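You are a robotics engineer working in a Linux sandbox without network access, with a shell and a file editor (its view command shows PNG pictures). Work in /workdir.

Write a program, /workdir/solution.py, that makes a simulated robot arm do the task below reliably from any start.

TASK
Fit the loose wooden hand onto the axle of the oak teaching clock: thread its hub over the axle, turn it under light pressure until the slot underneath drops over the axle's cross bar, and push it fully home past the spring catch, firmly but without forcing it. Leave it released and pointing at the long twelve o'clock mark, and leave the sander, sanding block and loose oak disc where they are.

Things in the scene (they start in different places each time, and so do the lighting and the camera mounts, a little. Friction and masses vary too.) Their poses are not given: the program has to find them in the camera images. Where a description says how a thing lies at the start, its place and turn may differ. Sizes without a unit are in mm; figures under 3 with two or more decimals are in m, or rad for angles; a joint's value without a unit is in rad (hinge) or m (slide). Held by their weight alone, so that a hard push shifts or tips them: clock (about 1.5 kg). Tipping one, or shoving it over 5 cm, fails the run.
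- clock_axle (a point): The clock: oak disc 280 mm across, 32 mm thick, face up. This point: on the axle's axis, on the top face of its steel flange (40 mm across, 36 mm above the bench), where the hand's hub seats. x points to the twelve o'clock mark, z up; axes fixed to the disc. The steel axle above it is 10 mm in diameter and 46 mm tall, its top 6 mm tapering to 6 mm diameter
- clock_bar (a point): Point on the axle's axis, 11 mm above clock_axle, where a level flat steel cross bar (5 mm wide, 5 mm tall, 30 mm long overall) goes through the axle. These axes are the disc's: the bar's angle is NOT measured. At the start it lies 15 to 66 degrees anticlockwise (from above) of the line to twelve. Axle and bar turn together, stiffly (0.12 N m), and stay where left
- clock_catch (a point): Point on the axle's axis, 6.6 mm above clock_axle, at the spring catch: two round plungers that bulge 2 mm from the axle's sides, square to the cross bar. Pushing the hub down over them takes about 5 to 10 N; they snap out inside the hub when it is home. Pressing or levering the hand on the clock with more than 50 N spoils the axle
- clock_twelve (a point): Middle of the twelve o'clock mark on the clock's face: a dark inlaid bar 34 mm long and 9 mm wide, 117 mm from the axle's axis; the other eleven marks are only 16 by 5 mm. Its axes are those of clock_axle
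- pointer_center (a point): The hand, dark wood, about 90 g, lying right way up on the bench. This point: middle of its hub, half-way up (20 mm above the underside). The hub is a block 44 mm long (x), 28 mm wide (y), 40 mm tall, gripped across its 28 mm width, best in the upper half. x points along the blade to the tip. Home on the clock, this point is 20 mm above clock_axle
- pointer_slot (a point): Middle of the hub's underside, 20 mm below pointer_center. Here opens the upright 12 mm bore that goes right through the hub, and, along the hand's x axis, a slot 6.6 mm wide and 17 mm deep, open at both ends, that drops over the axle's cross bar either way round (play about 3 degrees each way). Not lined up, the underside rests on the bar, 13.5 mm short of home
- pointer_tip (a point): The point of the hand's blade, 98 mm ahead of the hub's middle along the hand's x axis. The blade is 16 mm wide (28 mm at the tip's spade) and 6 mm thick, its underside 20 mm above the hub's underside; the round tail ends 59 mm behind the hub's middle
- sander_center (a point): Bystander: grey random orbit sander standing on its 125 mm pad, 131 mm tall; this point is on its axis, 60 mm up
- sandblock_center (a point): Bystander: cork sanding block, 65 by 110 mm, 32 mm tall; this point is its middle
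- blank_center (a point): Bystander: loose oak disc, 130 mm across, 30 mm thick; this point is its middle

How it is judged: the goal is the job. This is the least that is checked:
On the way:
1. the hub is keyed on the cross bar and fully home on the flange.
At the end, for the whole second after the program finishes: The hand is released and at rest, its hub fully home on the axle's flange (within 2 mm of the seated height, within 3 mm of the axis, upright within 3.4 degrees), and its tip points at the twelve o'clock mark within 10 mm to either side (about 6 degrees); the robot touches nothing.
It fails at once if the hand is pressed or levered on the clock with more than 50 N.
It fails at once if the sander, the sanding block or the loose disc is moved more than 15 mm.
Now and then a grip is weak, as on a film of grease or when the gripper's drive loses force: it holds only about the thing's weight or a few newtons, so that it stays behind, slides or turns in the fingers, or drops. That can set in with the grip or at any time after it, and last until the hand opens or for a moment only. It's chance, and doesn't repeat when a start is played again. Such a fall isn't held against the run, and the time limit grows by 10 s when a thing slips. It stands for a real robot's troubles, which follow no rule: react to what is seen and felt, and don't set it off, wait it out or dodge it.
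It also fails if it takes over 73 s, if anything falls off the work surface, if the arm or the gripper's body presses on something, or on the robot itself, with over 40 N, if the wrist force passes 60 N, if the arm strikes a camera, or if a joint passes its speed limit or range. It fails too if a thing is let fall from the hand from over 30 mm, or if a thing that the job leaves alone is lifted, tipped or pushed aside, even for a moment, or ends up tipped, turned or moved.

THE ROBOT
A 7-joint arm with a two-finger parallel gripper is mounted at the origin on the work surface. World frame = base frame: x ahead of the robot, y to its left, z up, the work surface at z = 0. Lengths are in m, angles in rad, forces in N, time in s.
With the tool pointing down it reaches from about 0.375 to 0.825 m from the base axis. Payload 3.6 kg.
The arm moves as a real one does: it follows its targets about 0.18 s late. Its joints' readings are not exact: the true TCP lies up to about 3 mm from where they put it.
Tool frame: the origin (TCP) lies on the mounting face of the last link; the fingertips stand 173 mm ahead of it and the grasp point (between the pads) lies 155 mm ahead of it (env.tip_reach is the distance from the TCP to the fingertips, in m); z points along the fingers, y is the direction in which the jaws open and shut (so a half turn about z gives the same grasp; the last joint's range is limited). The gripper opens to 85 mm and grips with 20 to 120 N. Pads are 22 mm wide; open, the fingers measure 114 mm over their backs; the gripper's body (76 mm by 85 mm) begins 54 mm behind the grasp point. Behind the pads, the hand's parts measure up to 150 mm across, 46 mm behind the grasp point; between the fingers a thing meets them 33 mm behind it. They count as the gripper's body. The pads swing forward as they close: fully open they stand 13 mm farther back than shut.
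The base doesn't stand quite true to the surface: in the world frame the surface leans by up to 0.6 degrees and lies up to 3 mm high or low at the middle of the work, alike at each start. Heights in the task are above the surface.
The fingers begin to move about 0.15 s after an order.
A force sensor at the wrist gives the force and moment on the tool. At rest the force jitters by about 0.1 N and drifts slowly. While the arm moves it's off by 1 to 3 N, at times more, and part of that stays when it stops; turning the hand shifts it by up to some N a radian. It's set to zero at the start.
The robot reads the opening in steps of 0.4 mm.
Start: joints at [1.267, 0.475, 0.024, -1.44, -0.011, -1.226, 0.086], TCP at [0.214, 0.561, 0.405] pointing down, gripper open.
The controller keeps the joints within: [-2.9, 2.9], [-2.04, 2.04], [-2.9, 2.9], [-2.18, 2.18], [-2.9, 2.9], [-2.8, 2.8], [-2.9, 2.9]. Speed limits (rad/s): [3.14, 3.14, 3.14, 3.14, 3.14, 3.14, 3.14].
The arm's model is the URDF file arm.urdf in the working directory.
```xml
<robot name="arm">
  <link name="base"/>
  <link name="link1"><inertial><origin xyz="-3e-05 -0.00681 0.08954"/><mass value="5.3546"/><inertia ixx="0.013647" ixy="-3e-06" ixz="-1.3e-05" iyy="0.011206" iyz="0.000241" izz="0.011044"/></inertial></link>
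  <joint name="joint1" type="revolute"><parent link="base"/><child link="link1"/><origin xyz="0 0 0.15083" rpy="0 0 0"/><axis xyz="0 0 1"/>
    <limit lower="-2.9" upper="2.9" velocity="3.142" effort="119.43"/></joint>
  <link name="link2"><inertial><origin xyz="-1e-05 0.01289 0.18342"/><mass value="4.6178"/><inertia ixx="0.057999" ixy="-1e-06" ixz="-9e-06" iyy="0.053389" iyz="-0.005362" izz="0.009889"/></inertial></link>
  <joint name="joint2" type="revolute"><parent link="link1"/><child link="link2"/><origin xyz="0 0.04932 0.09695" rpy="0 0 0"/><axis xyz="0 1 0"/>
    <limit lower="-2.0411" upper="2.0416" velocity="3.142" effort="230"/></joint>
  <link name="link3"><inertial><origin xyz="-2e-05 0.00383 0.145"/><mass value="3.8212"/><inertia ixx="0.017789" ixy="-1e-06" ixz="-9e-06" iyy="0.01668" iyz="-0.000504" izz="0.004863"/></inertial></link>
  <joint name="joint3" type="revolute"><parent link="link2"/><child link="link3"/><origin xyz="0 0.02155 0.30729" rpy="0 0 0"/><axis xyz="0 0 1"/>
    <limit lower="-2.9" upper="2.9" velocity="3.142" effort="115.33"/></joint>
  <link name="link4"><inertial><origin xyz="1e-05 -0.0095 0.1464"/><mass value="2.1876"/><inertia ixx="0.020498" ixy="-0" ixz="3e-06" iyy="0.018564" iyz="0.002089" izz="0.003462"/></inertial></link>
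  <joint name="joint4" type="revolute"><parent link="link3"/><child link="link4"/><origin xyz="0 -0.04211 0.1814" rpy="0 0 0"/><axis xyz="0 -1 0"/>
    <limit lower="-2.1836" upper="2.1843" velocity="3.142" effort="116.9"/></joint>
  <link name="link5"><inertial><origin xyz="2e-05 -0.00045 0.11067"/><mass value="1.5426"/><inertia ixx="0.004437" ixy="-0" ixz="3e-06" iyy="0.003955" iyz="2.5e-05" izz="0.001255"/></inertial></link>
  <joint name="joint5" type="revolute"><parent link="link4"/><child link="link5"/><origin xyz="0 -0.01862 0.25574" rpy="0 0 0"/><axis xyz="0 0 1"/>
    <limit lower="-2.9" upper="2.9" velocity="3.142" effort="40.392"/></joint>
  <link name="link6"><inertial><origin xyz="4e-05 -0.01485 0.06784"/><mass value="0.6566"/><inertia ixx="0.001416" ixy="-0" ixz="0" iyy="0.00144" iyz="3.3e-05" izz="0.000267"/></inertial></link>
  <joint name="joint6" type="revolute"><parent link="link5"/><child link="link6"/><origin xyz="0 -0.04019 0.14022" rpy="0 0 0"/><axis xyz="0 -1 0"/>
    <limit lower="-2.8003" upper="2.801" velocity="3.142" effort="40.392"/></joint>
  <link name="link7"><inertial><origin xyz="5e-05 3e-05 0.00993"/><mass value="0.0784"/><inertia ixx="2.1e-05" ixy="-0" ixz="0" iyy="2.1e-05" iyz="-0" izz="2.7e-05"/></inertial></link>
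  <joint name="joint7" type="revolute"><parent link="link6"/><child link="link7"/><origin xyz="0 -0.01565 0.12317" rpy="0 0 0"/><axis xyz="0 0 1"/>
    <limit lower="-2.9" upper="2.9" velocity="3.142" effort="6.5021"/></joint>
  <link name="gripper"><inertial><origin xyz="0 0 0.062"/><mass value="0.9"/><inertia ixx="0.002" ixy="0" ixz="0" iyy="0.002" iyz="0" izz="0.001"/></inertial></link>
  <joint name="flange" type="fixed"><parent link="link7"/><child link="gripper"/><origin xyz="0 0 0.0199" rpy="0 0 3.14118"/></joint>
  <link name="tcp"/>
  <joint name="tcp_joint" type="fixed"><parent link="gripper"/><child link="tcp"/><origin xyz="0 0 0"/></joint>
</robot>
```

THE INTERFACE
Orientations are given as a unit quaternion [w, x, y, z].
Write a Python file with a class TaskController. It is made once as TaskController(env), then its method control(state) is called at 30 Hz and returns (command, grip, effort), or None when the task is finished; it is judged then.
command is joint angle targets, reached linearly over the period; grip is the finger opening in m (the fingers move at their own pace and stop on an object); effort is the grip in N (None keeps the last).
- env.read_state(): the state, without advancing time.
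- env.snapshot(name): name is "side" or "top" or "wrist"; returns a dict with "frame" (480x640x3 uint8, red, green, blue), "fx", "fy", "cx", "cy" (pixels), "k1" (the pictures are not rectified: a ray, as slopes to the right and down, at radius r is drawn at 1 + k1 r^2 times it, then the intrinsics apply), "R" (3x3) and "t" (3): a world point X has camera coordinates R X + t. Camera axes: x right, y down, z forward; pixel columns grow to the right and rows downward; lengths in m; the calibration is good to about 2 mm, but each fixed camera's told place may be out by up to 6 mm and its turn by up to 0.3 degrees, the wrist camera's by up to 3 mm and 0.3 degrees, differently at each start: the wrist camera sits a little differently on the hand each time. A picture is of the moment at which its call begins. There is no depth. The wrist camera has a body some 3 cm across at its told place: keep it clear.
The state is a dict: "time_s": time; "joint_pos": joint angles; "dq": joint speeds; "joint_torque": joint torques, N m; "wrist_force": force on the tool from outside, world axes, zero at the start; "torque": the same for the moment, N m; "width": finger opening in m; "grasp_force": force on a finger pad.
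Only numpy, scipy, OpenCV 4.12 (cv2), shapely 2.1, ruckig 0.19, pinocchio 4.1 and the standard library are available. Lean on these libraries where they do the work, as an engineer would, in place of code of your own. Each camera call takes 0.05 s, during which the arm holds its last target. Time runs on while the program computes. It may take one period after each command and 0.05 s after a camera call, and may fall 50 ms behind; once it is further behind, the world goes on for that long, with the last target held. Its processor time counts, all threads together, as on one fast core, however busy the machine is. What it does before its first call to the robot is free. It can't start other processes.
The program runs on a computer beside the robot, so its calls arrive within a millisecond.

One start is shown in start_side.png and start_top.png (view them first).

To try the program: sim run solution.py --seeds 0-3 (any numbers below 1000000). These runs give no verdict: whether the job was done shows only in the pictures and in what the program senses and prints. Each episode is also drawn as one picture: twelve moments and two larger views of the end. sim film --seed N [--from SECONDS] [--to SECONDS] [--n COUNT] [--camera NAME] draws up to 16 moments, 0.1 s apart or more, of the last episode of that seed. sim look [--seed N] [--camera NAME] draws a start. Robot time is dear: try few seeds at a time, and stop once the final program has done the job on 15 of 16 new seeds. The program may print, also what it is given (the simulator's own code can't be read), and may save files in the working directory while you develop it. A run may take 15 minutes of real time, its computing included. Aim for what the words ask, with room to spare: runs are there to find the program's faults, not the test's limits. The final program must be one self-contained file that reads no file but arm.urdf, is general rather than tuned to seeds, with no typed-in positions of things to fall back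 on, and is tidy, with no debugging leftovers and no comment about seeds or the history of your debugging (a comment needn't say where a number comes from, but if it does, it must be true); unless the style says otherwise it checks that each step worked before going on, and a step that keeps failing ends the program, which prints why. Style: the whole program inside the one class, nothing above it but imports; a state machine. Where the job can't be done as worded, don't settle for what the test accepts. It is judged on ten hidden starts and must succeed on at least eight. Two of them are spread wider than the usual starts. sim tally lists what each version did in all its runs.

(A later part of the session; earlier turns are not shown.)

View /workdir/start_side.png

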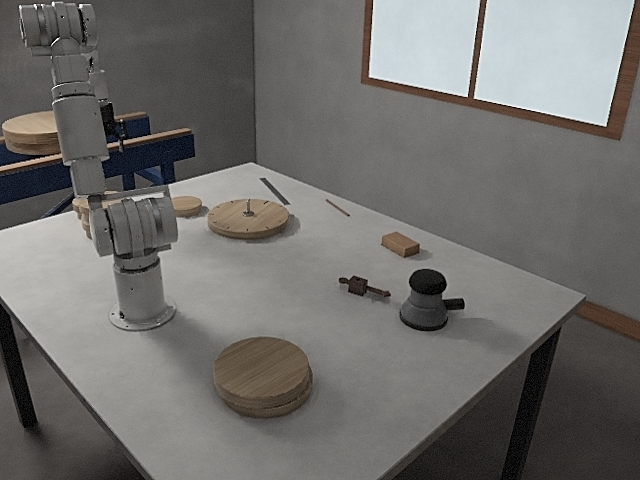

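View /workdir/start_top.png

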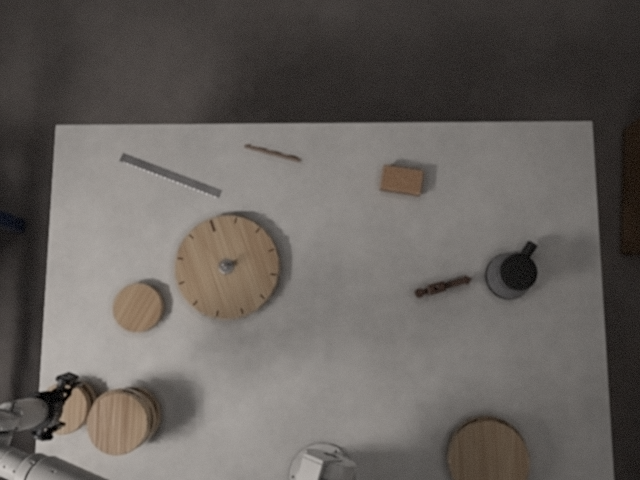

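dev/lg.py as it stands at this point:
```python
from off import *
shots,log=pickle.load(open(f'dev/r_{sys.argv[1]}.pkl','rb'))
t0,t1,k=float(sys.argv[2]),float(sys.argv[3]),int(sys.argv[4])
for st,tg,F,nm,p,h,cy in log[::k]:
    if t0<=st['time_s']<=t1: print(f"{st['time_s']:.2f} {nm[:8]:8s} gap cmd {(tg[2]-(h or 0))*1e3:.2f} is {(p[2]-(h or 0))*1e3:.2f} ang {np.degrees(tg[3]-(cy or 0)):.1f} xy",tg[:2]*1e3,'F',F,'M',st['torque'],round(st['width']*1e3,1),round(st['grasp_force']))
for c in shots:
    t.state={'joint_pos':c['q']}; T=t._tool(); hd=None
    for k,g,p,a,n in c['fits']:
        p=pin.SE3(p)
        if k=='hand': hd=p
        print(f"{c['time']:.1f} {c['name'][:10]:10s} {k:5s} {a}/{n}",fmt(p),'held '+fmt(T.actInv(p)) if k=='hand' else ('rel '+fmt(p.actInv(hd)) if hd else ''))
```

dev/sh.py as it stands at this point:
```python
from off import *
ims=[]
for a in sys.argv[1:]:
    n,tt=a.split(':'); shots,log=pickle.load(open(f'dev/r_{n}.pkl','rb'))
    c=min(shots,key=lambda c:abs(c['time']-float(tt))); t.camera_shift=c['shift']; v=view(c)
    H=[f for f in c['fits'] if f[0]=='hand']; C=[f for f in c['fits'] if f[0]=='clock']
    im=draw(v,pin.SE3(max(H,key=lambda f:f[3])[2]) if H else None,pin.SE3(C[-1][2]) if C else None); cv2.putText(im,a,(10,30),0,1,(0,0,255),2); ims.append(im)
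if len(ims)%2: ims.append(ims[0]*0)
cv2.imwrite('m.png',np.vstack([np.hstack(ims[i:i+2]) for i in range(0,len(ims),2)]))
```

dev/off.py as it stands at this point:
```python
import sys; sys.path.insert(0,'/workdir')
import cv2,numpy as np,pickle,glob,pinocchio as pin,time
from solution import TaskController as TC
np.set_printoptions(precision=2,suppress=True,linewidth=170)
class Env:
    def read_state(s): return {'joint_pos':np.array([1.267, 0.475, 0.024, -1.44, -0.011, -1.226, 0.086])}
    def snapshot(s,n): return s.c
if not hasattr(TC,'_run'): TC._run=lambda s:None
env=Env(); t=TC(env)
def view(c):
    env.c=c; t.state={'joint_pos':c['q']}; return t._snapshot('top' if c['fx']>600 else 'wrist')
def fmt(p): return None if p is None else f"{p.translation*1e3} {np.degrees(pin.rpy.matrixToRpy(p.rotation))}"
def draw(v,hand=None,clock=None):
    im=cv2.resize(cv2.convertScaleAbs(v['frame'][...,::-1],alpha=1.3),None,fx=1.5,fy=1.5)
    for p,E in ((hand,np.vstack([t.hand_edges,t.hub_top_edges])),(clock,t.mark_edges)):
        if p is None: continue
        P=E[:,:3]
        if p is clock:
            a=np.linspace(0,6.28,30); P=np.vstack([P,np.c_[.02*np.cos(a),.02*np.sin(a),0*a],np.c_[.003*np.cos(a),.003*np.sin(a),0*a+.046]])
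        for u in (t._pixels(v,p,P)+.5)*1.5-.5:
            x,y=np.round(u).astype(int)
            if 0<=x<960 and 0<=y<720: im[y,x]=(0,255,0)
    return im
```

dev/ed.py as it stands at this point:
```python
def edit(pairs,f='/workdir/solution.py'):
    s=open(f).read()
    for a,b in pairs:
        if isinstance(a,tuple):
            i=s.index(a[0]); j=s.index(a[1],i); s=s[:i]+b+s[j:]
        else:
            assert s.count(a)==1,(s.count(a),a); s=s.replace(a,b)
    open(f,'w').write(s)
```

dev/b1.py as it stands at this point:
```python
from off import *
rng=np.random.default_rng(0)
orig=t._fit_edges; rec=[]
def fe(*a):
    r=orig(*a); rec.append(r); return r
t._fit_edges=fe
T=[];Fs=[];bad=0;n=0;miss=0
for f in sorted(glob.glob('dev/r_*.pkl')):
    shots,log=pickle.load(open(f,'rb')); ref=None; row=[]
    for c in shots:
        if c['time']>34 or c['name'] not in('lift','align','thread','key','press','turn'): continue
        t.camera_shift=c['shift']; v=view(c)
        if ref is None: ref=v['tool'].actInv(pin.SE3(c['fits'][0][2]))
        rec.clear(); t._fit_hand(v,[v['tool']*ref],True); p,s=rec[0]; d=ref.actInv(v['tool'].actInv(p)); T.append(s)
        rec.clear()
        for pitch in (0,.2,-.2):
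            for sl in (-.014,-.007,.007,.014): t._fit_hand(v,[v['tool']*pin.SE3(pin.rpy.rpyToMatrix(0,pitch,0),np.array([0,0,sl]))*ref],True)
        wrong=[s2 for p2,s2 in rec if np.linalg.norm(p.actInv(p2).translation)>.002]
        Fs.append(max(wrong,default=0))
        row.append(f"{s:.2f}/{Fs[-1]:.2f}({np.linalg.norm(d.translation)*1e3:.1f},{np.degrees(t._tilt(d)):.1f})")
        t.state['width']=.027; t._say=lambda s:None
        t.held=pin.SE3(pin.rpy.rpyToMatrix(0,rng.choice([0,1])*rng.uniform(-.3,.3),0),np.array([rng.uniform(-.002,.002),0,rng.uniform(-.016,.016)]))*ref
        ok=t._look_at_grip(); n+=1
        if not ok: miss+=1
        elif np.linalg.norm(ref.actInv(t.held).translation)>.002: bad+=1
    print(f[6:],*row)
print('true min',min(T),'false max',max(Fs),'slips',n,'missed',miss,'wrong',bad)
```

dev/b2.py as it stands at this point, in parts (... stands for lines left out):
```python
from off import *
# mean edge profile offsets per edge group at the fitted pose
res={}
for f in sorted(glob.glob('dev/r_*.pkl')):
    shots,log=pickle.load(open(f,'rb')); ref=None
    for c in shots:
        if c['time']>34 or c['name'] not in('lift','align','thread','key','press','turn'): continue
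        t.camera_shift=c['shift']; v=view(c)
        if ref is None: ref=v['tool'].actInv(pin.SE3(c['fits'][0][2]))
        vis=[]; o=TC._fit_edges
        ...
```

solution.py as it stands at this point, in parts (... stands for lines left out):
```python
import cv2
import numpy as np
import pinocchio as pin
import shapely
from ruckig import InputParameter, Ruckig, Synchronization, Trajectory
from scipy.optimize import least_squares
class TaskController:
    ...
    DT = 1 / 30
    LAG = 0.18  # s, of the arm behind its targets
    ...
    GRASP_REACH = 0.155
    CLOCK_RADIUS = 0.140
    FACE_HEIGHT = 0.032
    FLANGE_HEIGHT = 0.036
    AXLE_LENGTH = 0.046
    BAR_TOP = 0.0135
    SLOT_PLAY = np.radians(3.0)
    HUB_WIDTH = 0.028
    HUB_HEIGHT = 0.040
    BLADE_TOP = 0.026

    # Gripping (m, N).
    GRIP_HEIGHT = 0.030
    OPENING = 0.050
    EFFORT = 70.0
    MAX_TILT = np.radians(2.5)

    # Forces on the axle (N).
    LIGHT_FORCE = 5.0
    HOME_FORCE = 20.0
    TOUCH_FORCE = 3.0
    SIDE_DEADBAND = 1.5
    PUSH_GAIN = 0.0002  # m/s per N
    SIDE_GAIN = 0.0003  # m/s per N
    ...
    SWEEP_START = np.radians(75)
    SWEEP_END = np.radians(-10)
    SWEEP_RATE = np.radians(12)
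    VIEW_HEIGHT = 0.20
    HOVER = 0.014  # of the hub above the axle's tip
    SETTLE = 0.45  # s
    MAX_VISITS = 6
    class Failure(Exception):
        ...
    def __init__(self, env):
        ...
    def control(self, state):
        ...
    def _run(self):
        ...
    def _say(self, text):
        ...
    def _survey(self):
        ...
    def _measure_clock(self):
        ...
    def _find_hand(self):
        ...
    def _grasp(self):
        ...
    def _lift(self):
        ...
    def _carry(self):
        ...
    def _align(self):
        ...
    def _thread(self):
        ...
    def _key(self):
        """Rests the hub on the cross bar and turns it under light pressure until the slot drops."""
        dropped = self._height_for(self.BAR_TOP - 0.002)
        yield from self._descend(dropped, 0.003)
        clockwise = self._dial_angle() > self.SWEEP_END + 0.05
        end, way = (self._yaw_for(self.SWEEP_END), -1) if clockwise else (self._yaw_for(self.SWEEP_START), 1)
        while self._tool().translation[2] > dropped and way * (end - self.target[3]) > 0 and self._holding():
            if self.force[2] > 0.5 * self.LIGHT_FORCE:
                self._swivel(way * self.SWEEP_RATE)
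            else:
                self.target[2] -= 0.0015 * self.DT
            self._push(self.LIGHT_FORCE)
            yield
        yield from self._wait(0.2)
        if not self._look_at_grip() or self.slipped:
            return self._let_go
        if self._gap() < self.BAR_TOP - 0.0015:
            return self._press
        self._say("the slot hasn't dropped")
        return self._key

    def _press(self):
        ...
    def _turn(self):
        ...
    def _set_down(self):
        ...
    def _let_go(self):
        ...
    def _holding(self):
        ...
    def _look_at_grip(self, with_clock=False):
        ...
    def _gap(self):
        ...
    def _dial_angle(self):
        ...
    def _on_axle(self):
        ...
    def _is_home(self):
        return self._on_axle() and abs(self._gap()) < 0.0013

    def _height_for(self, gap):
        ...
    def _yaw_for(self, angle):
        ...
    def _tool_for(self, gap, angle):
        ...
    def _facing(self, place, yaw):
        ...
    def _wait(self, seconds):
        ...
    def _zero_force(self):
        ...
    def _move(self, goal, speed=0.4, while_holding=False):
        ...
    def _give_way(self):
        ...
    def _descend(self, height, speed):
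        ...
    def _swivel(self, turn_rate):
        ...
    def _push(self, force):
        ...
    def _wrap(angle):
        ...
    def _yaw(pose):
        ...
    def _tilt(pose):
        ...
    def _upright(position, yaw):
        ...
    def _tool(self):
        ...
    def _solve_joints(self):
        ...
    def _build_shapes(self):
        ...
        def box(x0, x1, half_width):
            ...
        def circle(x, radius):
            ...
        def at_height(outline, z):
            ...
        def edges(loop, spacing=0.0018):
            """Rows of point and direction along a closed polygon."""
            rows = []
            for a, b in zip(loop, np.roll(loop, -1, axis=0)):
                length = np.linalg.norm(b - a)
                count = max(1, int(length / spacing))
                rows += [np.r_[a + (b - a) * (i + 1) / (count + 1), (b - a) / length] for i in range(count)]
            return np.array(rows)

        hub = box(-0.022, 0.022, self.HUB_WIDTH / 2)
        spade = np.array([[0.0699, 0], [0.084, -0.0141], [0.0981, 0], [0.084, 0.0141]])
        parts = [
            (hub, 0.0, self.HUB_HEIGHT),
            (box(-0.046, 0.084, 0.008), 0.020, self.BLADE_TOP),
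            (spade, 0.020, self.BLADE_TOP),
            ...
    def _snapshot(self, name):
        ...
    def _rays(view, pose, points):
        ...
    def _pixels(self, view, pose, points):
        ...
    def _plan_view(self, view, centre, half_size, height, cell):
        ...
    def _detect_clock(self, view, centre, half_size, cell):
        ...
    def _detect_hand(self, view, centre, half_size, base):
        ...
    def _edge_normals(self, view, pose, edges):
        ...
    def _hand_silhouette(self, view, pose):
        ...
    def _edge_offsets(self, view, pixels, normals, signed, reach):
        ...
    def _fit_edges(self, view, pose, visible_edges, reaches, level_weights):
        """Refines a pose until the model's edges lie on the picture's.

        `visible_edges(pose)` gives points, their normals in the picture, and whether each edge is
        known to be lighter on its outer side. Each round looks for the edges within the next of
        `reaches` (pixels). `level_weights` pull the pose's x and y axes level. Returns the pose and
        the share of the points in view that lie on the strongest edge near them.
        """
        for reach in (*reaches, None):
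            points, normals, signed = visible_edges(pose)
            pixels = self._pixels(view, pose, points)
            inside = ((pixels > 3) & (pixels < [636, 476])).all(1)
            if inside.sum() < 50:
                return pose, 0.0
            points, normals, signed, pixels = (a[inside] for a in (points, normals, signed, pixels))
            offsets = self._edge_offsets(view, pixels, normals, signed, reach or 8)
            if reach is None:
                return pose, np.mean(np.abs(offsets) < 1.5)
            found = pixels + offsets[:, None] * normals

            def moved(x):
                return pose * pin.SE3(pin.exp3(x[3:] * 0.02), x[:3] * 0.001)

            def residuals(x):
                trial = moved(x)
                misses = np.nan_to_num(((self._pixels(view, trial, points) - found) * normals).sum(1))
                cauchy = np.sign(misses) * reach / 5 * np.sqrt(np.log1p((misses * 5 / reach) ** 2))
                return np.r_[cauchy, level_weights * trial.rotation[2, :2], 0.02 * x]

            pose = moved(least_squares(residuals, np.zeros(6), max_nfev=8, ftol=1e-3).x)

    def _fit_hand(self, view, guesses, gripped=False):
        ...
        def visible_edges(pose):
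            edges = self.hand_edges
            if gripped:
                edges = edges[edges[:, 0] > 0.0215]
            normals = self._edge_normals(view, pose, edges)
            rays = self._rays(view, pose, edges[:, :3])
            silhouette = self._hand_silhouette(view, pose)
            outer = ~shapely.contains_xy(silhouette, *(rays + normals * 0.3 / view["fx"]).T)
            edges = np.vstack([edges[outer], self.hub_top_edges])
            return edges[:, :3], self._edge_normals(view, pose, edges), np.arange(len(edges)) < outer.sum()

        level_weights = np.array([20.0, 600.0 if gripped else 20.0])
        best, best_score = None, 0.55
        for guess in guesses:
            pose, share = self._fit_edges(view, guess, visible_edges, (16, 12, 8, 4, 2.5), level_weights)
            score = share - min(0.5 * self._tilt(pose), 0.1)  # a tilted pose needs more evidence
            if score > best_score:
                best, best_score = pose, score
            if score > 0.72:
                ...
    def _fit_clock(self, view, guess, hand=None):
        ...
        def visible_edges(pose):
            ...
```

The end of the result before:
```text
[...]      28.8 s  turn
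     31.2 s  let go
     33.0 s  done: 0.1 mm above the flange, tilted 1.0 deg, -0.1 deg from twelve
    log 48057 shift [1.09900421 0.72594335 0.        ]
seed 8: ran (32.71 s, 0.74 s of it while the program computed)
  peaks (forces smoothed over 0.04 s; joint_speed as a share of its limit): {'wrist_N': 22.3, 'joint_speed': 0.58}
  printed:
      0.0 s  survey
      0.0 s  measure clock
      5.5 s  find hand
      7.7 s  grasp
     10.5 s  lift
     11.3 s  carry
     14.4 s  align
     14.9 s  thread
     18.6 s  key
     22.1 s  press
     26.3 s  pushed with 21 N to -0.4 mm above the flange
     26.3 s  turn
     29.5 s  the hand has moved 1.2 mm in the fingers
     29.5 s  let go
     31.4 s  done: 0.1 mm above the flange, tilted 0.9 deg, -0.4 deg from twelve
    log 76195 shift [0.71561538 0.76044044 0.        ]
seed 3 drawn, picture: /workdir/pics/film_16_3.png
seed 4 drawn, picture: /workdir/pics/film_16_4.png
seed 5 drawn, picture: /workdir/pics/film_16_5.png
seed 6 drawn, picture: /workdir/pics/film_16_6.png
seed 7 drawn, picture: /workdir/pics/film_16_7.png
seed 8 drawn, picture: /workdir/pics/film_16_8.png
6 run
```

```bash
cd /workdir; for n in 76195 42971 66803 48057; do python3 dev/lg.py $n 0 0 1000 | tail -n +5| cut -c1-150; echo; done; python3 dev/lg.py 48057 20 32 6 | head -60 | cut -c1-150; python3 dev/sh.py 76195:29.4 42971:31.2
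```

View /workdir/m.png

```text
7.7 find hand  hand  92/100 [ 451.07 -294.17   -1.31] [-0.53  0.62 11.54] held [   1.98    1.3  -201.34] [-0.51  0.63  1.63]
9.5 grasp      hand  93/100 [ 450.38 -293.06   -0.59] [-0.19  2.13 11.69] held [ -1.03   0.99 -29.6 ] [-0.18  2.14  0.14]
10.5 grasp      hand  91/100 [ 451.61 -294.18   -0.47] [-0.03  2.06 11.38] held [ -0.93   0.38 -29.37] [ 0.12  2.23 -0.13]
11.3 lift       hand  93/100 [ 449.78 -293.32   10.43] [-0.01  2.27 11.5 ] held [ -0.9    0.24 -29.41] [-0.07  2.19 -0.05]
14.9 align      hand  90/100 [522.48 173.58  94.26] [-0.01  0.88 89.93] held [ -0.61   0.36 -29.88] [ 0.03  0.88 -0.15]
14.9 align      clock 77/100 [522.51 173.44  34.56] [ 0.07  0.3  15.01] rel [-0.3   0.22 59.71] [-0.32  0.87 74.91]
18.6 thread     hand  78/100 [522.71 173.42  51.25] [-0.01  0.85 89.92] held [ -0.59   0.29 -29.82] [-0.02  0.86 -0.12]
22.1 key        hand  87/100 [522.56 173.54  45.61] [-0.01  0.72 73.13] held [ -0.59   0.29 -29.96] [-0.02  0.71 -0.12]
26.3 press      hand  80/100 [523.19 173.93  34.15] [-0.   -1.4  73.28] held [ -0.07   0.02 -29.98] [ 0.07 -1.34  0.03]
29.5 turn       hand  84/100 [522.51 173.81  34.95] [-0.    2.14 14.57] held [ -0.86   0.24 -29.15] [ 0.09  2.27 -0.1 ]
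31.4 let go     hand  86/100 [522.92 173.7   34.65] [-0.01  1.3  14.6 ] held [  1.81  -0.68 -89.24] [-0.01  1.27 -0.32]
31.4 let go     clock 87/100 [522.5  173.46  34.6 ] [-0.09  0.39 15.02] rel [0.46 0.13 0.05] [ 0.08  0.91 -0.42]

7.2 find hand  hand  90/100 [475.76 -99.39  -4.49] [ -0.18   0.35 -16.43] held [   5.96    0.34 -203.94] [-0.2   0.29 -1.63]
9.1 grasp      hand  92/100 [475.25 -98.94  -4.03] [  0.18   0.62 -16.43] held [ -1.14   0.87 -29.99] [0.17 0.67 0.08]
10.1 grasp      hand  89/100 [476.05 -99.32  -3.86] [  0.     0.72 -16.33] held [ -0.86  -0.21 -29.55] [-0.01  0.87  0.13]
10.9 lift       hand  85/100 [474.25 -99.19   7.21] [ -0.     1.01 -16.29] held [ -0.91  -0.22 -29.58] [0.02 0.92 0.15]
14.0 align      hand  94/100 [528.97  95.67  91.17] [-0.01  1.07 53.7 ] held [ -1.05   0.04 -30.  ] [-0.    1.09  0.02]
14.0 align      clock 73/100 [529.16  95.7   31.66] [ -0.17   0.41 -21.17] rel [-0.59 -0.27 59.51] [-0.36  0.81 74.86]
17.7 thread     hand  91/100 [529.09  95.7   48.31] [-0.02  1.09 53.65] held [ -1.1    0.11 -29.99] [-0.02  1.09 -0.04]
22.3 key        hand  86/100 [529.24  95.42  43.51] [-0.02  1.91 23.62] held [ -1.08  -0.03 -29.42] [-0.04  1.92 -0.  ]
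26.5 press      hand  81/100 [529.65  95.65  31.49] [-0.03  1.76 23.83] held [ -1.12  -0.05 -29.47] [0.01 1.86 0.02]
29.3 turn       hand  70/100 [529.83  95.48  31.5 ] [ -0.01   0.6  -21.2 ] held [ -0.71  -0.15 -29.42] [0.08 0.75 0.06]
29.3 turn       hand  70/100 [529.83  95.49  31.5 ] [ -0.01   0.6  -21.2 ] held [ -0.71  -0.15 -29.42] [0.08 0.75 0.05]
29.3 turn       hand  59/100 [528.    96.08  40.24] [  0.     7.36 -21.06] held [ -2.61  -0.27 -20.67] [0.09 7.51 0.2 ]
29.3 turn       hand  44/100 [533.79  93.91  15.19] [ -0.01  -2.32 -21.23] held [  3.51  -0.15 -45.74] [ 0.08 -2.16  0.02]
29.3 turn       hand  46/100 [527.41  96.64  44.33] [ -0.01   6.63 -21.38] held [ -3.36   0.03 -16.58] [ 0.08  6.78 -0.11]
29.3 turn       hand  70/100 [529.83  95.49  31.5 ] [ -0.01   0.6  -21.2 ] held [ -0.71  -0.15 -29.42] [0.08 0.75 0.05]
29.3 turn       hand  60/100 [528.71  95.63  38.99] [ -0.    15.2  -20.96] held [ -1.79  -0.44 -21.93] [ 0.09 15.35  0.33]
29.3 turn       hand  59/100 [528.    96.09  40.26] [  0.     7.38 -21.07] held [ -2.61  -0.26 -20.65] [0.09 7.53 0.19]
29.3 turn       hand  45/100 [533.78  93.9   15.19] [ -0.01  -2.3  -21.21] held [  3.5   -0.17 -45.75] [ 0.08 -2.15  0.04]
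29.3 turn       hand  60/100 [527.69  96.27  43.04] [ -0.01   9.26 -21.1 ] held [ -2.96  -0.22 -17.87] [0.09 9.42 0.17]
29.3 turn       hand  70/100 [529.83  95.48  31.5 ] [ -0.01   0.6  -21.2 ] held [ -0.71  -0.15 -29.42] [0.08 0.75 0.06]
29.3 turn       hand  70/100 [529.84  95.49  31.5 ] [ -0.01   0.6  -21.21] held [ -0.71  -0.15 -29.42] [0.08 0.75 0.05]
29.3 turn       hand  46/100 [527.11  96.32  43.92] [  0.01   6.75 -20.99] held [ -3.52  -0.38 -17.  ] [0.11 6.9  0.28]
29.3 turn       hand  56/100 [538.13  92.35  16.65] [ -0.01 -17.32 -21.27] held [  8.12  -0.04 -44.29] [  0.08 -17.17  -0.04]
29.3 turn       hand  38/100 [526.63  96.98  51.55] [ -0.02   6.66 -21.33] held [-4.18  0.05 -9.36] [ 0.07  6.81 -0.06]
29.3 turn       hand  58/100 [528.7   95.72  38.94] [ -0.    15.21 -21.04] held [ -1.84  -0.35 -21.98] [ 0.09 15.36  0.24]
29.3 turn       hand  57/100 [528.6   95.84  38.87] [ -0.01  15.36 -21.13] held [ -1.97  -0.28 -22.04] [ 0.09 15.51  0.15]
29.3 turn       hand  57/100 [523.37  97.57  37.03] [  0.01  11.37 -20.87] held [ -7.48  -0.56 -23.88] [ 0.1  11.52  0.41]
29.3 turn       hand  47/100 [529.69  95.31  11.75] [ -0.     2.17 -21.09] held [ -0.83  -0.34 -49.17] [0.09 2.32 0.17]
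29.3 turn       hand  57/100 [523.51  97.54  34.48] [  0.     9.85 -20.88] held [ -7.34  -0.54 -26.42] [ 0.09 10.    0.4 ]
29.3 turn       hand  35/100 [534.29  94.86  32.15] [  0.   -13.62 -22.64] held [  3.67   0.88 -28.78] [  0.09 -13.47  -1.4 ]
29.3 turn       hand  55/100 [538.15  92.38  16.7 ] [ -0.02 -17.31 -21.3 ] held [  8.12  -0.   -44.25] [  0.08 -17.15  -0.08]
29.3 turn       hand  44/100 [539.34  91.52  38.75] [ -0.01 -22.28 -20.62] held [  9.61  -0.41 -22.19] [  0.09 -22.13   0.6 ]
29.3 turn       hand  56/100 [538.21  92.39  16.67] [ -0.01 -17.38 -21.34] held [  8.18   0.03 -44.27] [  0.08 -17.23  -0.11]
29.3 turn       hand  49/100 [538.13  91.94  47.38] [  0.01 -16.38 -20.59] held [  8.35  -0.47 -13.56] [  0.11 -16.23   0.64]
31.9 let go     hand  81/100 [529.99  95.51  31.38] [  0.04   0.79 -21.07] held [  1.28   0.76 -89.33] [0.06 0.76 0.2 ]
31.9 let go     clock 79/100 [529.12  95.64  31.62] [ -0.11   0.34 -21.19] rel [ 0.87  0.2  -0.23] [0.15 0.45 0.12]

8.4 find hand  hand  79/100 [ 546.69 -339.     -0.75] [  0.97   4.02 136.92] held [   1.31   -6.01 -198.82] [0.98 4.16 2.13]
10.2 grasp      hand  86/100 [ 545.97 -337.38   -0.2 ] [  0.7    0.61 136.92] held [ -0.31  -0.15 -29.81] [ 0.7   0.58 -0.01]
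11.3 grasp      hand  85/100 [ 546.98 -337.79   -0.13] [  0.01   0.75 137.02] held [ -0.43  -0.11 -29.55] [0.07 0.57 0.11]
12.0 lift       hand  88/100 [ 545.14 -336.89   10.34] [  0.01   0.5  137.04] held [ -0.49  -0.13 -29.68] [-0.05  0.62  0.07]
15.4 align      hand  84/100 [468.46  56.21  96.3 ] [-0.01 -0.22 68.79] held [ -0.54  -0.09 -30.29] [-0.04 -0.17  0.02]
15.4 align      clock 78/100 [468.46  55.86  36.81] [-0.09  0.54 -6.11] rel [-0.6   0.25 59.49] [-0.5  -0.44 74.9 ]
19.1 thread     hand  84/100 [468.72  55.44  53.46] [-0.01 -0.24 68.81] held [ -0.5   -0.04 -30.29] [-0.   -0.25 -0.01]
22.1 key        hand  84/100 [468.86  55.43  47.88] [-0.01 -0.5  58.02] held [ -0.38  -0.08 -30.5 ] [-0.   -0.49  0.03]
26.2 press      hand  79/100 [468.99  55.82  35.75] [-0.01 -0.36 57.92] held [ -0.48  -0.01 -30.42] [ 0.05 -0.32 -0.04]
29.7 turn       hand  86/100 [468.53  55.9   36.84] [-0.01  0.38 -6.22] held [ -0.68  -0.11 -29.35] [ 0.05  0.46 -0.03]
31.5 let go     hand  77/100 [468.5   55.43  36.57] [-0.79  0.45 -6.06] held [  0.97  -0.09 -89.36] [-0.77  0.42  0.08]
31.5 let go     clock 87/100 [468.45  55.86  36.89] [ 0.01  0.42 -6.11] rel [ 0.1  -0.42 -0.32] [-0.8   0.03  0.05]

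7.7 find hand  hand  82/100 [ 538.36 -213.34   -2.68] [-0.89  4.21 75.92] held [   3.66   -0.64 -202.59] [-0.85  4.21  1.09]
9.6 grasp      hand  91/100 [ 537.72 -211.48   -1.73] [ 0.06  0.82 75.89] held [ -0.59   0.81 -29.32] [ 0.08  0.83 -0.02]
10.6 grasp      hand  87/100 [ 539.4  -211.92   -1.83] [-0.01  0.79 76.19] held [ -0.55   0.2  -29.3 ] [0.21 0.76 0.26]
11.4 lift       hand  85/100 [ 537.34 -211.44    8.94] [ 0.01  0.8  76.17] held [ -0.59   0.16 -29.35] [-0.1   0.79  0.24]
14.6 align      hand  83/100 [566.97 135.17  94.17] [ 0.02  0.99 61.19] held [ -0.82   0.17 -29.54] [0.04 1.01 0.23]
14.6 align      clock 78/100 [567.06 136.02  34.22] [ -0.35   0.31 -13.72] rel [-0.21 -1.21 59.94] [-0.18  0.57 74.91]
15.1 align      hand  84/100 [567.17 136.31  94.21] [ 0.01  1.62 61.28] held [ -0.99   0.15 -29.32] [0.01 1.61 0.26]
15.1 align      clock 80/100 [567.1  136.03  34.24] [ -0.24   0.31 -13.72] rel [-0.32  0.05 59.96] [-0.23  1.31 74.99]
18.8 thread     hand  85/100 [567.13 136.24  50.69] [ 0.01  1.22 61.26] held [ -0.91   0.19 -29.48] [0.   1.22 0.22]
24.4 key        hand  89/100 [567.39 135.86  45.69] [ 0.    1.46 19.33] held [ -0.7    0.08 -29.34] [0.03 1.44 0.29]
28.8 press      hand  83/100 [567.55 136.09  33.72] [-0.01  1.46 19.22] held [ -0.69   0.17 -29.28] [0.   1.48 0.19]
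31.2 turn       hand  92/100 [567.8  135.9   34.09] [  0.02   0.67 -13.92] held [ -0.59   0.09 -28.93] [0.04 0.7  0.19]
33.0 let go     hand  85/100 [567.59 135.67  34.32] [ -0.15   1.48 -13.87] held [  0.26   0.04 -88.42] [-0.14  1.45  0.17]
33.0 let go     clock 90/100 [567.11 135.97  34.22] [ -0.2    0.49 -13.73] rel [ 0.53 -0.18  0.1 ] [ 0.05  0.99 -0.13]

20.19 key      gap cmd 12.33 is 13.00 ang 74.7 xy [567.76 136.82] F [-0.03  0.72  1.  ] M [ 0.03  0.04 -0.03] 27.1 70
20.39 key      gap cmd 12.11 is 12.89 ang 73.1 xy [567.78 136.8 ] F [-1.12  0.41  5.37] M [-0.1   0.29  0.  ] 27.1 71
20.59 key      gap cmd 12.11 is 12.88 ang 70.7 xy [567.81 136.77] F [-0.56  0.11  7.13] M [-0.05  0.1   0.02] 27.1 71
20.79 key      gap cmd 12.11 is 12.88 ang 68.3 xy [567.83 136.74] F [0.05 0.38 7.36] M [-0.    0.08  0.03] 27.1 71
20.99 key      gap cmd 12.11 is 12.87 ang 65.9 xy [567.86 136.72] F [-0.04  0.41  7.32] M [-0.02  0.06  0.02] 27.1 71
21.19 key      gap cmd 12.11 is 12.87 ang 63.5 xy [567.88 136.69] F [0.01 0.2  7.37] M [-0.06  0.05  0.01] 27.1 71
21.39 key      gap cmd 12.11 is 12.87 ang 61.1 xy [567.91 136.65] F [0.07 0.54 7.3 ] M [-0.06  0.05 -0.  ] 27.1 71
21.59 key      gap cmd 12.11 is 12.86 ang 58.7 xy [567.93 136.62] F [-0.17  0.25  7.14] M [-0.03  0.06  0.02] 27.1 71
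21.79 key      gap cmd 12.11 is 12.86 ang 56.3 xy [567.95 136.59] F [ 0.26 -0.08  7.26] M [-0.04  0.04  0.03] 27.1 71
21.99 key      gap cmd 12.11 is 12.85 ang 53.9 xy [567.97 136.55] F [-0.08  0.38  7.67] M [-0.04  0.05  0.01] 27.1 71
22.19 key      gap cmd 12.11 is 12.85 ang 51.5 xy [567.99 136.52] F [-0.14  0.19  7.53] M [-0.04  0.07  0.01] 27.1 71
22.39 key      gap cmd 12.11 is 12.84 ang 49.1 xy [568.   136.48] F [ 0.09 -0.12  7.84] M [-0.04  0.06  0.02] 27.1 71
22.59 key      gap cmd 12.11 is 12.83 ang 46.7 xy [568.02 136.45] F [0.   0.   7.78] M [-0.05  0.03  0.03] 27.1 71
22.79 key      gap cmd 12.11 is 12.81 ang 44.3 xy [568.03 136.41] F [0.38 0.26 7.35] M [-0.03  0.03  0.02] 27.1 71
22.99 key      gap cmd 12.11 is 12.79 ang 41.9 xy [568.04 136.37] F [-0.31  0.14  7.4 ] M [0.03 0.04 0.02] 27.1 71
23.19 key      gap cmd 12.11 is 12.76 ang 39.5 xy [568.05 136.34] F [-0.03  0.65  7.06] M [-0.02  0.05  0.03] 27.1 71
23.39 key      gap cmd 12.11 is 12.71 ang 37.1 xy [568.06 136.3 ] F [-0.26  0.16  6.28] M [-0.03  0.01  0.03] 27.1 71
23.59 key      gap cmd 12.11 is 12.59 ang 34.7 xy [568.07 136.26] F [0.02 0.32 5.97] M [-0.   -0.01  0.02] 27.1 71
23.79 key      gap cmd 12.04 is 12.10 ang 32.7 xy [568.07 136.23] F [0.05 0.4  2.22] M [ 0.16  0.05 -0.06] 27.1 70
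23.99 key      gap cmd 11.55 is 11.59 ang 32.7 xy [568.07 136.23] F [-0.26  0.47 -0.09] M [ 0.02  0.03 -0.  ] 27.1 70
24.19 key      gap cmd 11.21 is 11.45 ang 32.7 xy [568.07 136.23] F [-0.22  0.33  0.12] M [ 0.05  0.04 -0.01] 27.1 70
24.44 press    gap cmd 11.10 is 11.44 ang 32.7 xy [568.07 136.23] F [-0.43  0.43  0.2 ] M [ 0.04  0.05 -0.01] 27.1 70
24.64 press    gap cmd 10.30 is 11.03 ang 32.7 xy [568.07 136.23] F [-0.55  0.46  0.18] M [ 0.04  0.02 -0.01] 27.1 70
24.84 press    gap cmd 9.51 is 10.30 ang 32.7 xy [568.07 136.23] F [-0.35  0.24  0.3 ] M [-0.01 -0.    0.02] 27.1 70
25.04 press    gap cmd 8.73 is 9.53 ang 32.7 xy [568.07 136.23] F [-0.11  0.06  0.31] M [-0.01  0.   -0.  ] 27.1 70
25.24 press    gap cmd 7.95 is 8.78 ang 32.7 xy [568.07 136.23] F [-0.15  0.28  0.8 ] M [0.06 0.05 0.  ] 27.1 70
25.44 press    gap cmd 7.21 is 8.14 ang 32.7 xy [568.07 136.23] F [-0.2   0.75  2.3 ] M [ 0.13  0.09 -0.01] 27.1 70
25.64 press    gap cmd 6.56 is 7.56 ang 32.7 xy [568.07 136.23] F [-0.74  0.89  4.71] M [0.18 0.17 0.01] 27.1 70
25.84 press    gap cmd 5.94 is 6.74 ang 32.7 xy [568.07 136.23] F [-0.27  0.56  3.99] M [ 0.07 -0.01  0.01] 27.1 70
26.04 press    gap cmd 5.26 is 5.90 ang 32.7 xy [568.07 136.23] F [-0.06  0.55  2.82] M [ 0.06 -0.    0.01] 27.1 70
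26.24 press    gap cmd 4.55 is 5.06 ang 32.7 xy [568.07 136.23] F [-0.24  0.51  1.51] M [ 0.06 -0.   -0.  ] 27.1 70
26.44 press    gap cmd 3.81 is 4.46 ang 32.7 xy [568.07 136.23] F [-0.37  0.69  1.73] M [0.04 0.04 0.01] 27.1 70
26.64 press    gap cmd 3.07 is 3.77 ang 32.7 xy [568.07 136.23] F [0.03 0.44 1.67] M [ 0.05 -0.   -0.  ] 27.1 70
26.84 press    gap cmd 2.30 is 2.93 ang 32.7 xy [568.07 136.23] F [-0.09  0.74  0.19] M [ 0.05 -0.    0.  ] 27.1 70
27.04 press    gap cmd 1.47 is 2.10 ang 32.7 xy [568.07 136.23] F [-0.04  0.65 -1.23] M [0.12 0.03 0.  ] 27.1 70
27.24 press    gap cmd 0.64 is 1.43 ang 32.7 xy [568.07 136.23] F [-0.22  0.94 -0.62] M [0.15 0.09 0.  ] 27.1 70
27.44 press    gap cmd -0.17 is 0.73 ang 32.7 xy [568.07 136.23] F [-0.09  0.51 -0.17] M [ 0.06  0.05 -0.01] 27.1 70
27.64 press    gap cmd -0.97 is -0.08 ang 32.7 xy [568.07 136.23] F [-0.14  0.22  0.1 ] M [-0.    0.02  0.01] 27.1 70
27.84 press    gap cmd -1.67 is -0.39 ang 32.7 xy [568.07 136.23] F [-0.05  0.53  4.81] M [0.05 0.06 0.01] 27.1 71
28.04 press    gap cmd -2.14 is -0.47 ang 32.7 xy [568.07 136.23] F [-1.19  0.64 10.41] M [ 0.03  0.37 -0.01] 27.1 72
28.24 press    gap cmd -2.43 is -0.51 ang 32.7 xy [568.03 136.24] F [-2.68  0.57 14.01] M [ 0.01  0.65 -0.01] 27.1 72
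28.44 press    gap cmd -2.63 is -0.53 ang 32.7 xy [567.93 136.25] F [-3.39  0.28 15.67] M [-0.09  0.74  0.  ] 27.1 72
28.64 press    gap cmd -2.74 is -0.57 ang 32.7 xy [567.82 136.26] F [-3.39  0.36 18.25] M [-0.04  0.77 -0.01] 27.1 73
28.84 turn     gap cmd -0.53 is -0.53 ang 31.8 xy [567.7  136.26] F [-3.54  0.45 19.93] M [-0.04  0.81 -0.  ] 27.1 73
29.09 turn     gap cmd -0.53 is -0.51 ang 26.1 xy [567.62 136.2 ] F [-0.75  0.55 18.97] M [-0.06  0.18  0.04] 27.1 73
29.29 turn     gap cmd -0.53 is -0.51 ang 20.3 xy [567.62 136.13] F [-0.59  1.45 18.3 ] M [0.15 0.3  0.13] 27.1 73
29.49 turn     gap cmd -0.53 is -0.51 ang 14.6 xy [567.6  136.07] F [-0.44  1.38 19.4 ] M [-0.04  0.3   0.13] 27.1 73
29.69 turn     gap cmd -0.53 is -0.51 ang 8.9 xy [567.58 136.  ] F [-1.37  0.17 18.49] M [-0.07  0.37  0.13] 27.1 73
29.89 turn     gap cmd -0.53 is -0.50 ang 3.1 xy [567.56 135.93] F [-1.38  0.12 17.4 ] M [-0.13  0.39  0.14] 27.1 72
30.09 turn     gap cmd -0.53 is -0.50 ang -2.1 xy [567.52 135.88] F [-1.64  0.64 17.84] M [-0.15  0.47  0.12] 27.1 72
30.29 turn     gap cmd -0.53 is -0.50 ang -3.1 xy [567.5  135.87] F [-2.05  0.06 18.56] M [-0.15  0.57  0.13] 27.1 73
30.49 turn     gap cmd -0.53 is -0.50 ang -3.1 xy [567.5  135.87] F [-2.15  0.25 18.87] M [-0.13  0.6   0.13] 27.1 73
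30.69 turn     gap cmd -0.53 is -0.50 ang -1.1 xy [567.49 135.89] F [-2.32  0.41 18.78] M [-0.13  0.59  0.1 ] 27.1 73
30.89 turn     gap cmd -0.53 is -0.50 ang -0.3 xy [567.47 135.9 ] F [-0.82  0.03 18.67] M [-0.11  0.25 -0.06] 27.1 73
31.09 turn     gap cmd -0.53 is -0.50 ang -0.3 xy [567.47 135.9 ] F [-0.36  0.27 18.16] M [-0.09  0.24 -0.05] 27.1 73
31.34 let go   gap cmd -0.18 is -0.15 ang -0.3 xy [567.47 135.9 ] F [-0.38  0.3  18.27] M [-0.08  0.23 -0.04] 27.1 73
31.54 let go   gap cmd -0.18 is -1.27 ang -0.3 xy [567.47 135.9 ] F [-0.02  0.09  1.11] M [-0.    0.03  0.  ] 47.7 0
31.74 let go   gap cmd -0.18 is -1.17 ang -0.3 xy [567.47 135.9 ] F [-0.17  0.1   1.18] M [-0.01  0.01 -0.  ] 49.8 0
31.94 let go   gap cmd 2.98 is -1.22 ang -0.3 xy [567.47 135.9 ] F [-0.23  0.15  1.01] M [-0.01  0.02 -0.  ] 49.8 0
2.4 measure cl clock 100/100 [567.6  136.8   34.26] [ -0.27   0.32 -13.76] 
Exception ignored on flushing sys.stdout:
BrokenPipeError: [Errno 32] Broken pipe
```

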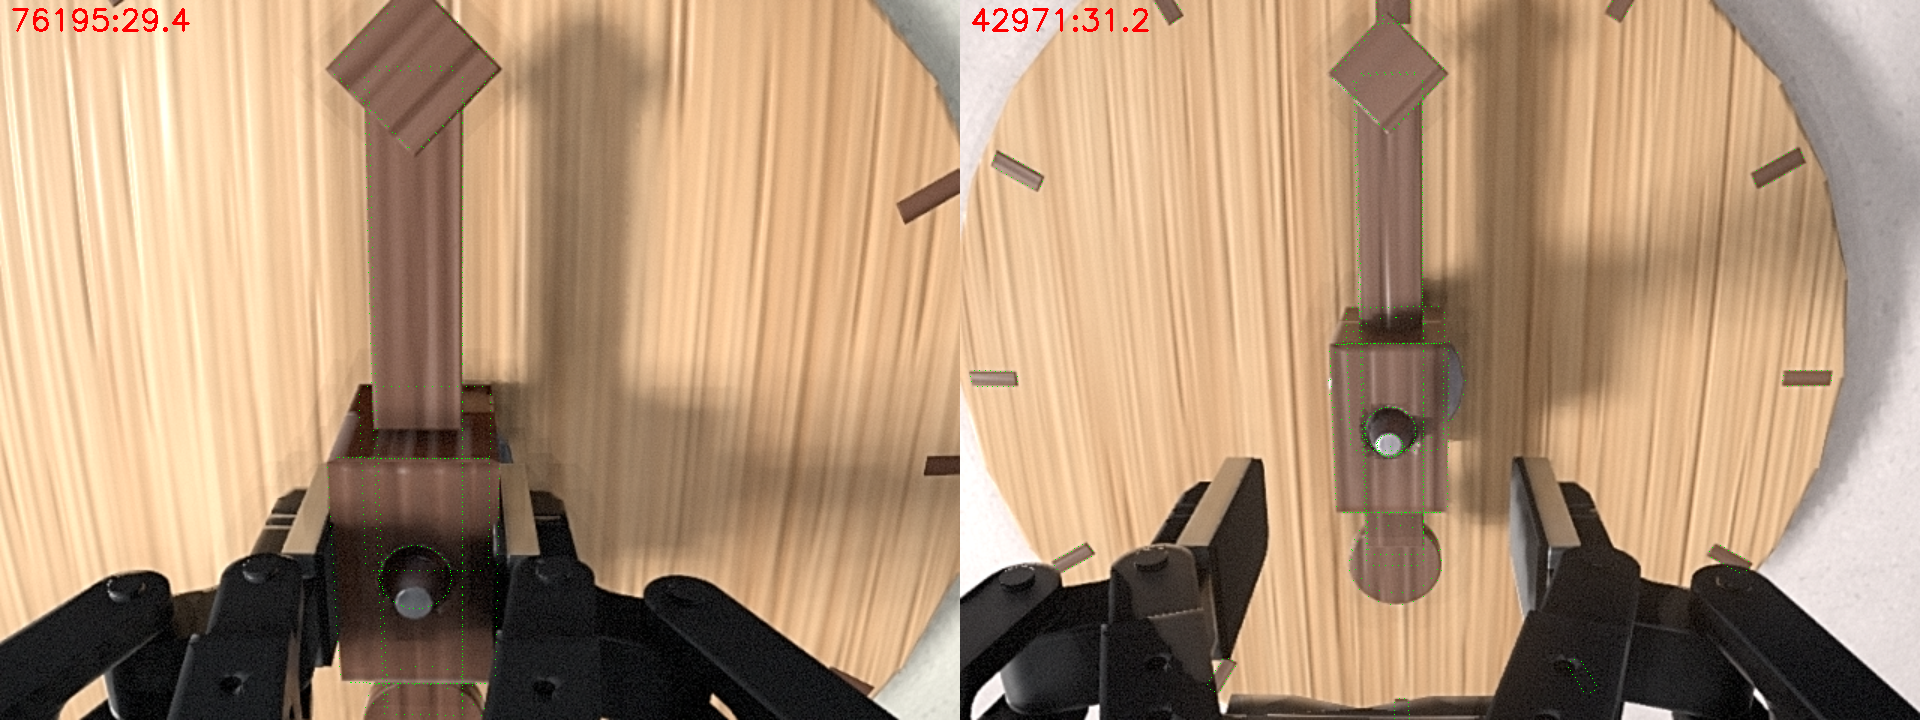

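```bash
cd /workdir; cat > dev/b3.py <<'E'
from off import *
import off
src=open('solution.py').read()
data=[]
for f in sorted(glob.glob('dev/r_*.pkl')):
    shots,log=pickle.load(open(f,'rb'))
    for c in shots:
        H=[x for x in c['fits'] if x[0]=='hand']
        if H: t.camera_shift=c['shift']; data.append((view(c),pin.SE3(H[0][1]),c['name'] in('lift','align','thread','key','press','turn'),c['name']))
for w in (1,.5,.3,.15):
  for sp in (0,.0005,.001):
    s=src.replace("return np.r_[cauchy,",f"return np.r_[cauchy*np.where(signed|(reach>5),1,{w}),").replace("(spade, 0.020, self.BLADE_TOP)",f"(spade, 0.020-{sp}, self.BLADE_TOP+{sp})")
    ns={}; exec(s,ns); u=ns['TaskController'](env); R={}
    for v,g,gr,n in data:
        p=u._fit_hand(v,[g],gr); h=v['tool'].actInv(p)
        R.setdefault('grip' if gr else n,[]).append(np.degrees(pin.rpy.matrixToRpy(h.rotation))[1])
    print(w,sp,{k:f"{np.mean(a):.2f}±{np.std(a):.2f} max {np.abs(a).max():.1f}" for k,a in R.items()})
E
python3 dev/b3.py
```

```text
1 0 {'find hand': '0.91±2.53 max 4.2', 'grasp': '0.43±1.06 max 2.2', 'grip': '0.67±0.82 max 2.3', 'let go': '0.76±0.52 max 1.5'}
1 0.0005 {'find hand': '1.05±2.70 max 4.8', 'grasp': '0.49±1.05 max 2.2', 'grip': '0.72±0.82 max 2.3', 'let go': '0.82±0.51 max 1.5'}
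1 0.001 {'find hand': '0.99±2.81 max 4.8', 'grasp': '0.54±1.07 max 2.3', 'grip': '0.77±0.83 max 2.4', 'let go': '0.85±0.54 max 1.6'}
0.5 0 {'find hand': '0.04±0.80 max 1.3', 'grasp': '0.43±0.74 max 1.8', 'grip': '0.68±0.66 max 2.1', 'let go': '0.58±0.13 max 0.8'}
0.5 0.0005 {'find hand': '0.05±0.76 max 1.2', 'grasp': '0.48±0.71 max 1.8', 'grip': '0.73±0.66 max 2.2', 'let go': '0.60±0.15 max 0.8'}
0.5 0.001 {'find hand': '0.03±0.74 max 1.2', 'grasp': '0.55±0.70 max 1.9', 'grip': '0.79±0.65 max 2.3', 'let go': '0.63±0.14 max 0.9'}
0.3 0 {'find hand': '-0.03±0.57 max 1.0', 'grasp': '0.46±0.59 max 1.5', 'grip': '0.60±0.47 max 1.4', 'let go': '0.54±0.11 max 0.7'}
0.3 0.0005 {'find hand': '-0.03±0.58 max 1.1', 'grasp': '0.45±0.54 max 1.3', 'grip': '0.64±0.43 max 1.4', 'let go': '0.57±0.09 max 0.7'}
0.3 0.001 {'find hand': '-0.01±0.58 max 1.1', 'grasp': '0.57±0.58 max 1.5', 'grip': '0.73±0.45 max 1.9', 'let go': '0.59±0.10 max 0.7'}
Traceback (most recent call last):
  File "/workdir/dev/b3.py", line 15, in <module>
    p=u._fit_hand(v,[g],gr); h=v['tool'].actInv(p)
                               ~~~~~~~~~~~~~~~~^^^
Boost.Python.ArgumentError: Python argument types in
    SE3.actInv(SE3, NoneType)
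did not match C++ signature:
    actInv(pinocchio::SE3Tpl<double, 0> {lvalue} self, pinocchio::InertiaTpl<double, 0> inertia)
    actInv(pinocchio::SE3Tpl<double, 0> {lvalue} self, pinocchio::ForceTpl<double, 0> force)
    actInv(pinocchio::SE3Tpl<double, 0> {lvalue} self, pinocchio::MotionTpl<double, 0> motion)
    actInv(pinocchio::SE3Tpl<double, 0> {lvalue} self, pinocchio::SE3Tpl<double, 0> M)
    actInv(pinocchio::SE3Tpl<double, 0> {lvalue} self, Eigen::Matrix<double, 3, 1, 0, 3, 1> point)
```

```bash
cd /workdir; python3 - <<'E'
import sys; sys.path.insert(0,'dev')
from ed import edit
edit([
("                return pose, np.mean(np.abs(offsets) < 1.5)\n","                return pose, np.mean(np.abs(offsets) < np.where(signed, 1.5, 2.0))\n"),
("            found = pixels + offsets[:, None] * normals\n","            found = pixels + offsets[:, None] * normals\n            weights = np.where(signed | (reach > 5), 1.0, 0.33)  # highlights blur the unsigned edges\n"),
("return np.r_[cauchy,","return np.r_[weights * cauchy,"),
("MAX_TILT = np.radians(2.5)","MAX_TILT = np.radians(3.0)"),
("self._height_for(self.BAR_TOP - 0.002)","self._height_for(self.BAR_TOP - 0.003)"),
("self._gap() < self.BAR_TOP - 0.0015","self._gap() < self.BAR_TOP - 0.002"),
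("abs(self._gap()) < 0.0013","-0.0025 < self._gap() < 0.0013"),
("            if score > 0.72:","            if score > 0.7:"),
])
E
python3 dev/b1.py | tail -7
cat > dev/inj.txt <<'E'

_B2 = TaskController
class TaskController(_B2):
    t0=None; over=False
    def control(s,st):
        r=super().control(st)
        if r is None: return r
        name,delay,dur,w=SCEN
        if s.t0 is None and s.name==name: s.t0=st['time_s']+delay
        if s.t0 is not None and not s.over and st['time_s']>=s.t0:
            if r[1]>0.01 or st['time_s']>s.t0+dur: s.over=True
            else: return r[0],w,r[2]
        return r
E
cat > dev/inj.sh <<'E'
cd /workdir; (cat solution.py dev/wrap.txt dev/inj.txt; echo "SCEN=$2") > dev/run.py; echo "== $2"; sim run dev/run.py --seeds $1 | grep -v "survey$\|measure clock"
E
bash dev/inj.sh 10 "('lift',0,99,.0295)"; bash dev/inj.sh 11 "('press',0.3,99,.029)"; bash dev/inj.sh 12 "('thread',1.6,.3,.030)"; bash dev/inj.sh 13 "('carry',1.2,.3,.030)"
```

```text
42971.pkl 0.96/0.64(0.2,0.5) 0.96/0.74(0.6,0.3) 0.96/0.76(0.7,0.3) 0.95/0.62(0.5,0.2) 0.85/0.64(0.4,0.1) 0.75/0.66(0.2,0.2)
43402.pkl 0.83/0.59(0.3,1.3) 0.96/0.55(0.7,1.9) 0.95/0.64(0.7,1.9) 0.85/0.61(0.6,1.5) 0.86/0.73(0.8,1.5) 0.80/0.64(0.7,1.5)
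43726.pkl 0.97/0.54(0.1,0.3) 0.97/0.69(0.3,0.6) 0.96/0.71(0.3,0.7) 0.87/0.62(0.2,0.4) 0.95/0.64(0.4,0.8) 0.91/0.52(0.5,1.0)
48057.pkl 0.89/0.67(0.3,0.1) 0.88/0.50(0.5,0.2) 0.91/0.59(0.4,0.3) 0.88/0.63(0.4,0.2) 0.92/0.66(0.3,0.5) 0.88/0.77(0.2,0.5) 0.92/0.72(0.3,0.2)
66803.pkl 0.90/0.70(0.1,0.0) 0.89/0.61(0.5,0.6) 0.88/0.48(0.5,0.8) 0.88/0.49(0.8,1.1) 0.83/0.58(0.4,0.6) 0.90/0.63(0.4,0.1)
76195.pkl 0.95/0.66(0.9,1.2) 0.91/0.77(0.8,1.5) 0.81/0.66(0.6,1.4) 0.90/0.64(0.8,1.6) 0.69/0.60(0.7,2.3) 0.89/0.67(0.7,0.7)
true min 0.6899563318777293 false max 0.7692307692307693 slips 37 missed 0 wrong 1
== ('lift',0,99,.0295)
seed 10: ran (38.12 s, 0.72 s of it while the program computed)
  peaks (forces smoothed over 0.04 s; joint_speed as a share of its limit): {'wrist_N': 20.72, 'joint_speed': 0.6}
  printed:
      5.6 s  find hand
      7.6 s  grasp
     10.5 s  lift
     11.3 s  the hand has moved 11.2 mm in the fingers
     11.3 s  the hand hasn't come along
     11.3 s  let go
     13.1 s  grasp
     15.3 s  lift
     16.1 s  carry
     18.9 s  align
     19.4 s  thread
     23.1 s  key
     28.3 s  press
     32.2 s  pushed with 20 N to -0.6 mm above the flange
     32.2 s  turn
     35.0 s  let go
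     36.8 s  done: -0.3 mm above the flange, tilted 0.2 deg, -0.1 deg from twelve
    log 70775 shift [-0.25200233  2.10242146  0.        ]
seed 10 drawn, picture: /workdir/pics/film_17_10.png
1 run
== ('press',0.3,99,.029)
seed 11: ran (44.51 s, 0.81 s of it while the program computed)
  peaks (forces smoothed over 0.04 s; joint_speed as a share of its limit): {'wrist_N': 19.94, 'joint_speed': 0.58}
  printed:
      5.5 s  find hand
      8.0 s  grasp
     10.9 s  lift
     11.7 s  carry
     16.2 s  align
     16.7 s  thread
     20.4 s  key
     28.0 s  press
     31.4 s  the hand has moved 11.4 mm in the fingers
     31.4 s  let go
     33.3 s  grasp
     36.0 s  key
     36.3 s  press
     39.3 s  pushed with 19 N to -0.1 mm above the flange
     39.3 s  turn
     41.3 s  let go
     43.1 s  done: -0.4 mm above the flange, tilted 0.1 deg, -0.3 deg from twelve
    log 30118 shift [-0.90376207 -1.26457177  0.        ]
seed 11 drawn, picture: /workdir/pics/film_18_11.png
1 run
== ('thread',1.6,.3,.030)
seed 12: ran (43.62 s, 2.28 s of it while the program computed)
  peaks (forces smoothed over 0.04 s; joint_speed as a share of its limit): {'wrist_N': 26.48, 'joint_speed': 0.57}
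  printed:
      5.4 s  find hand
      7.3 s  grasp
     10.8 s  lift
     11.6 s  the hand has moved 10.9 mm in the fingers
     11.6 s  the hand hasn't come along
     11.6 s  let go
     13.4 s  grasp
     15.6 s  lift
     16.4 s  carry
     19.2 s  align
     19.6 s  the hand has moved 2.5 mm in the fingers
     19.6 s  the hand has tilted in the fingers
     19.6 s  set down
     24.0 s  let go
     25.8 s  grasp
     27.9 s  lift
     28.7 s  carry
     31.5 s  align
     32.0 s  thread
     34.4 s  let go
     36.2 s  find hand
     37.2 s  find hand
     38.9 s  the hand's outline doesn't fit: it may have fallen over
     38.9 s  find hand
     40.0 s  the hand's outline doesn't fit: it may have fallen over
     40.0 s  find hand
     41.1 s  the hand's outline doesn't fit: it may have fallen over
     41.1 s  find hand
     41.9 s  the hand's outline doesn't fit: it may have fallen over
     41.9 s  GIVING UP: the step 'find hand' keeps failing
    log 53299 shift [2.43486701 0.46260631 0.        ]
seed 12 drawn, picture: /workdir/pics/film_19_12.png
1 run
== ('carry',1.2,.3,.030)
seed 13: ran (21.87 s, 2.03 s of it while the program computed)
  peaks (forces smoothed over 0.04 s; joint_speed as a share of its limit): {'wrist_N': 9.47, 'joint_speed': 0.58}
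  printed:
      5.6 s  find hand
      8.0 s  grasp
     10.8 s  lift
     11.6 s  carry
     13.4 s  let go
     15.2 s  find hand
     16.1 s  find hand
     17.5 s  the hand's outline doesn't fit: it may have fallen over
     17.5 s  find hand
     18.6 s  the hand's outline doesn't fit: it may have fallen over
     18.6 s  find hand
     19.4 s  the hand's outline doesn't fit: it may have fallen over
     19.4 s  find hand
     20.2 s  the hand's outline doesn't fit: it may have fallen over
     20.2 s  GIVING UP: the step 'find hand' keeps failing
    log 36231 shift [ 1.74219846 -1.76364037  0.        ]
seed 13 drawn, picture: /workdir/pics/film_20_13.png
1 run
```

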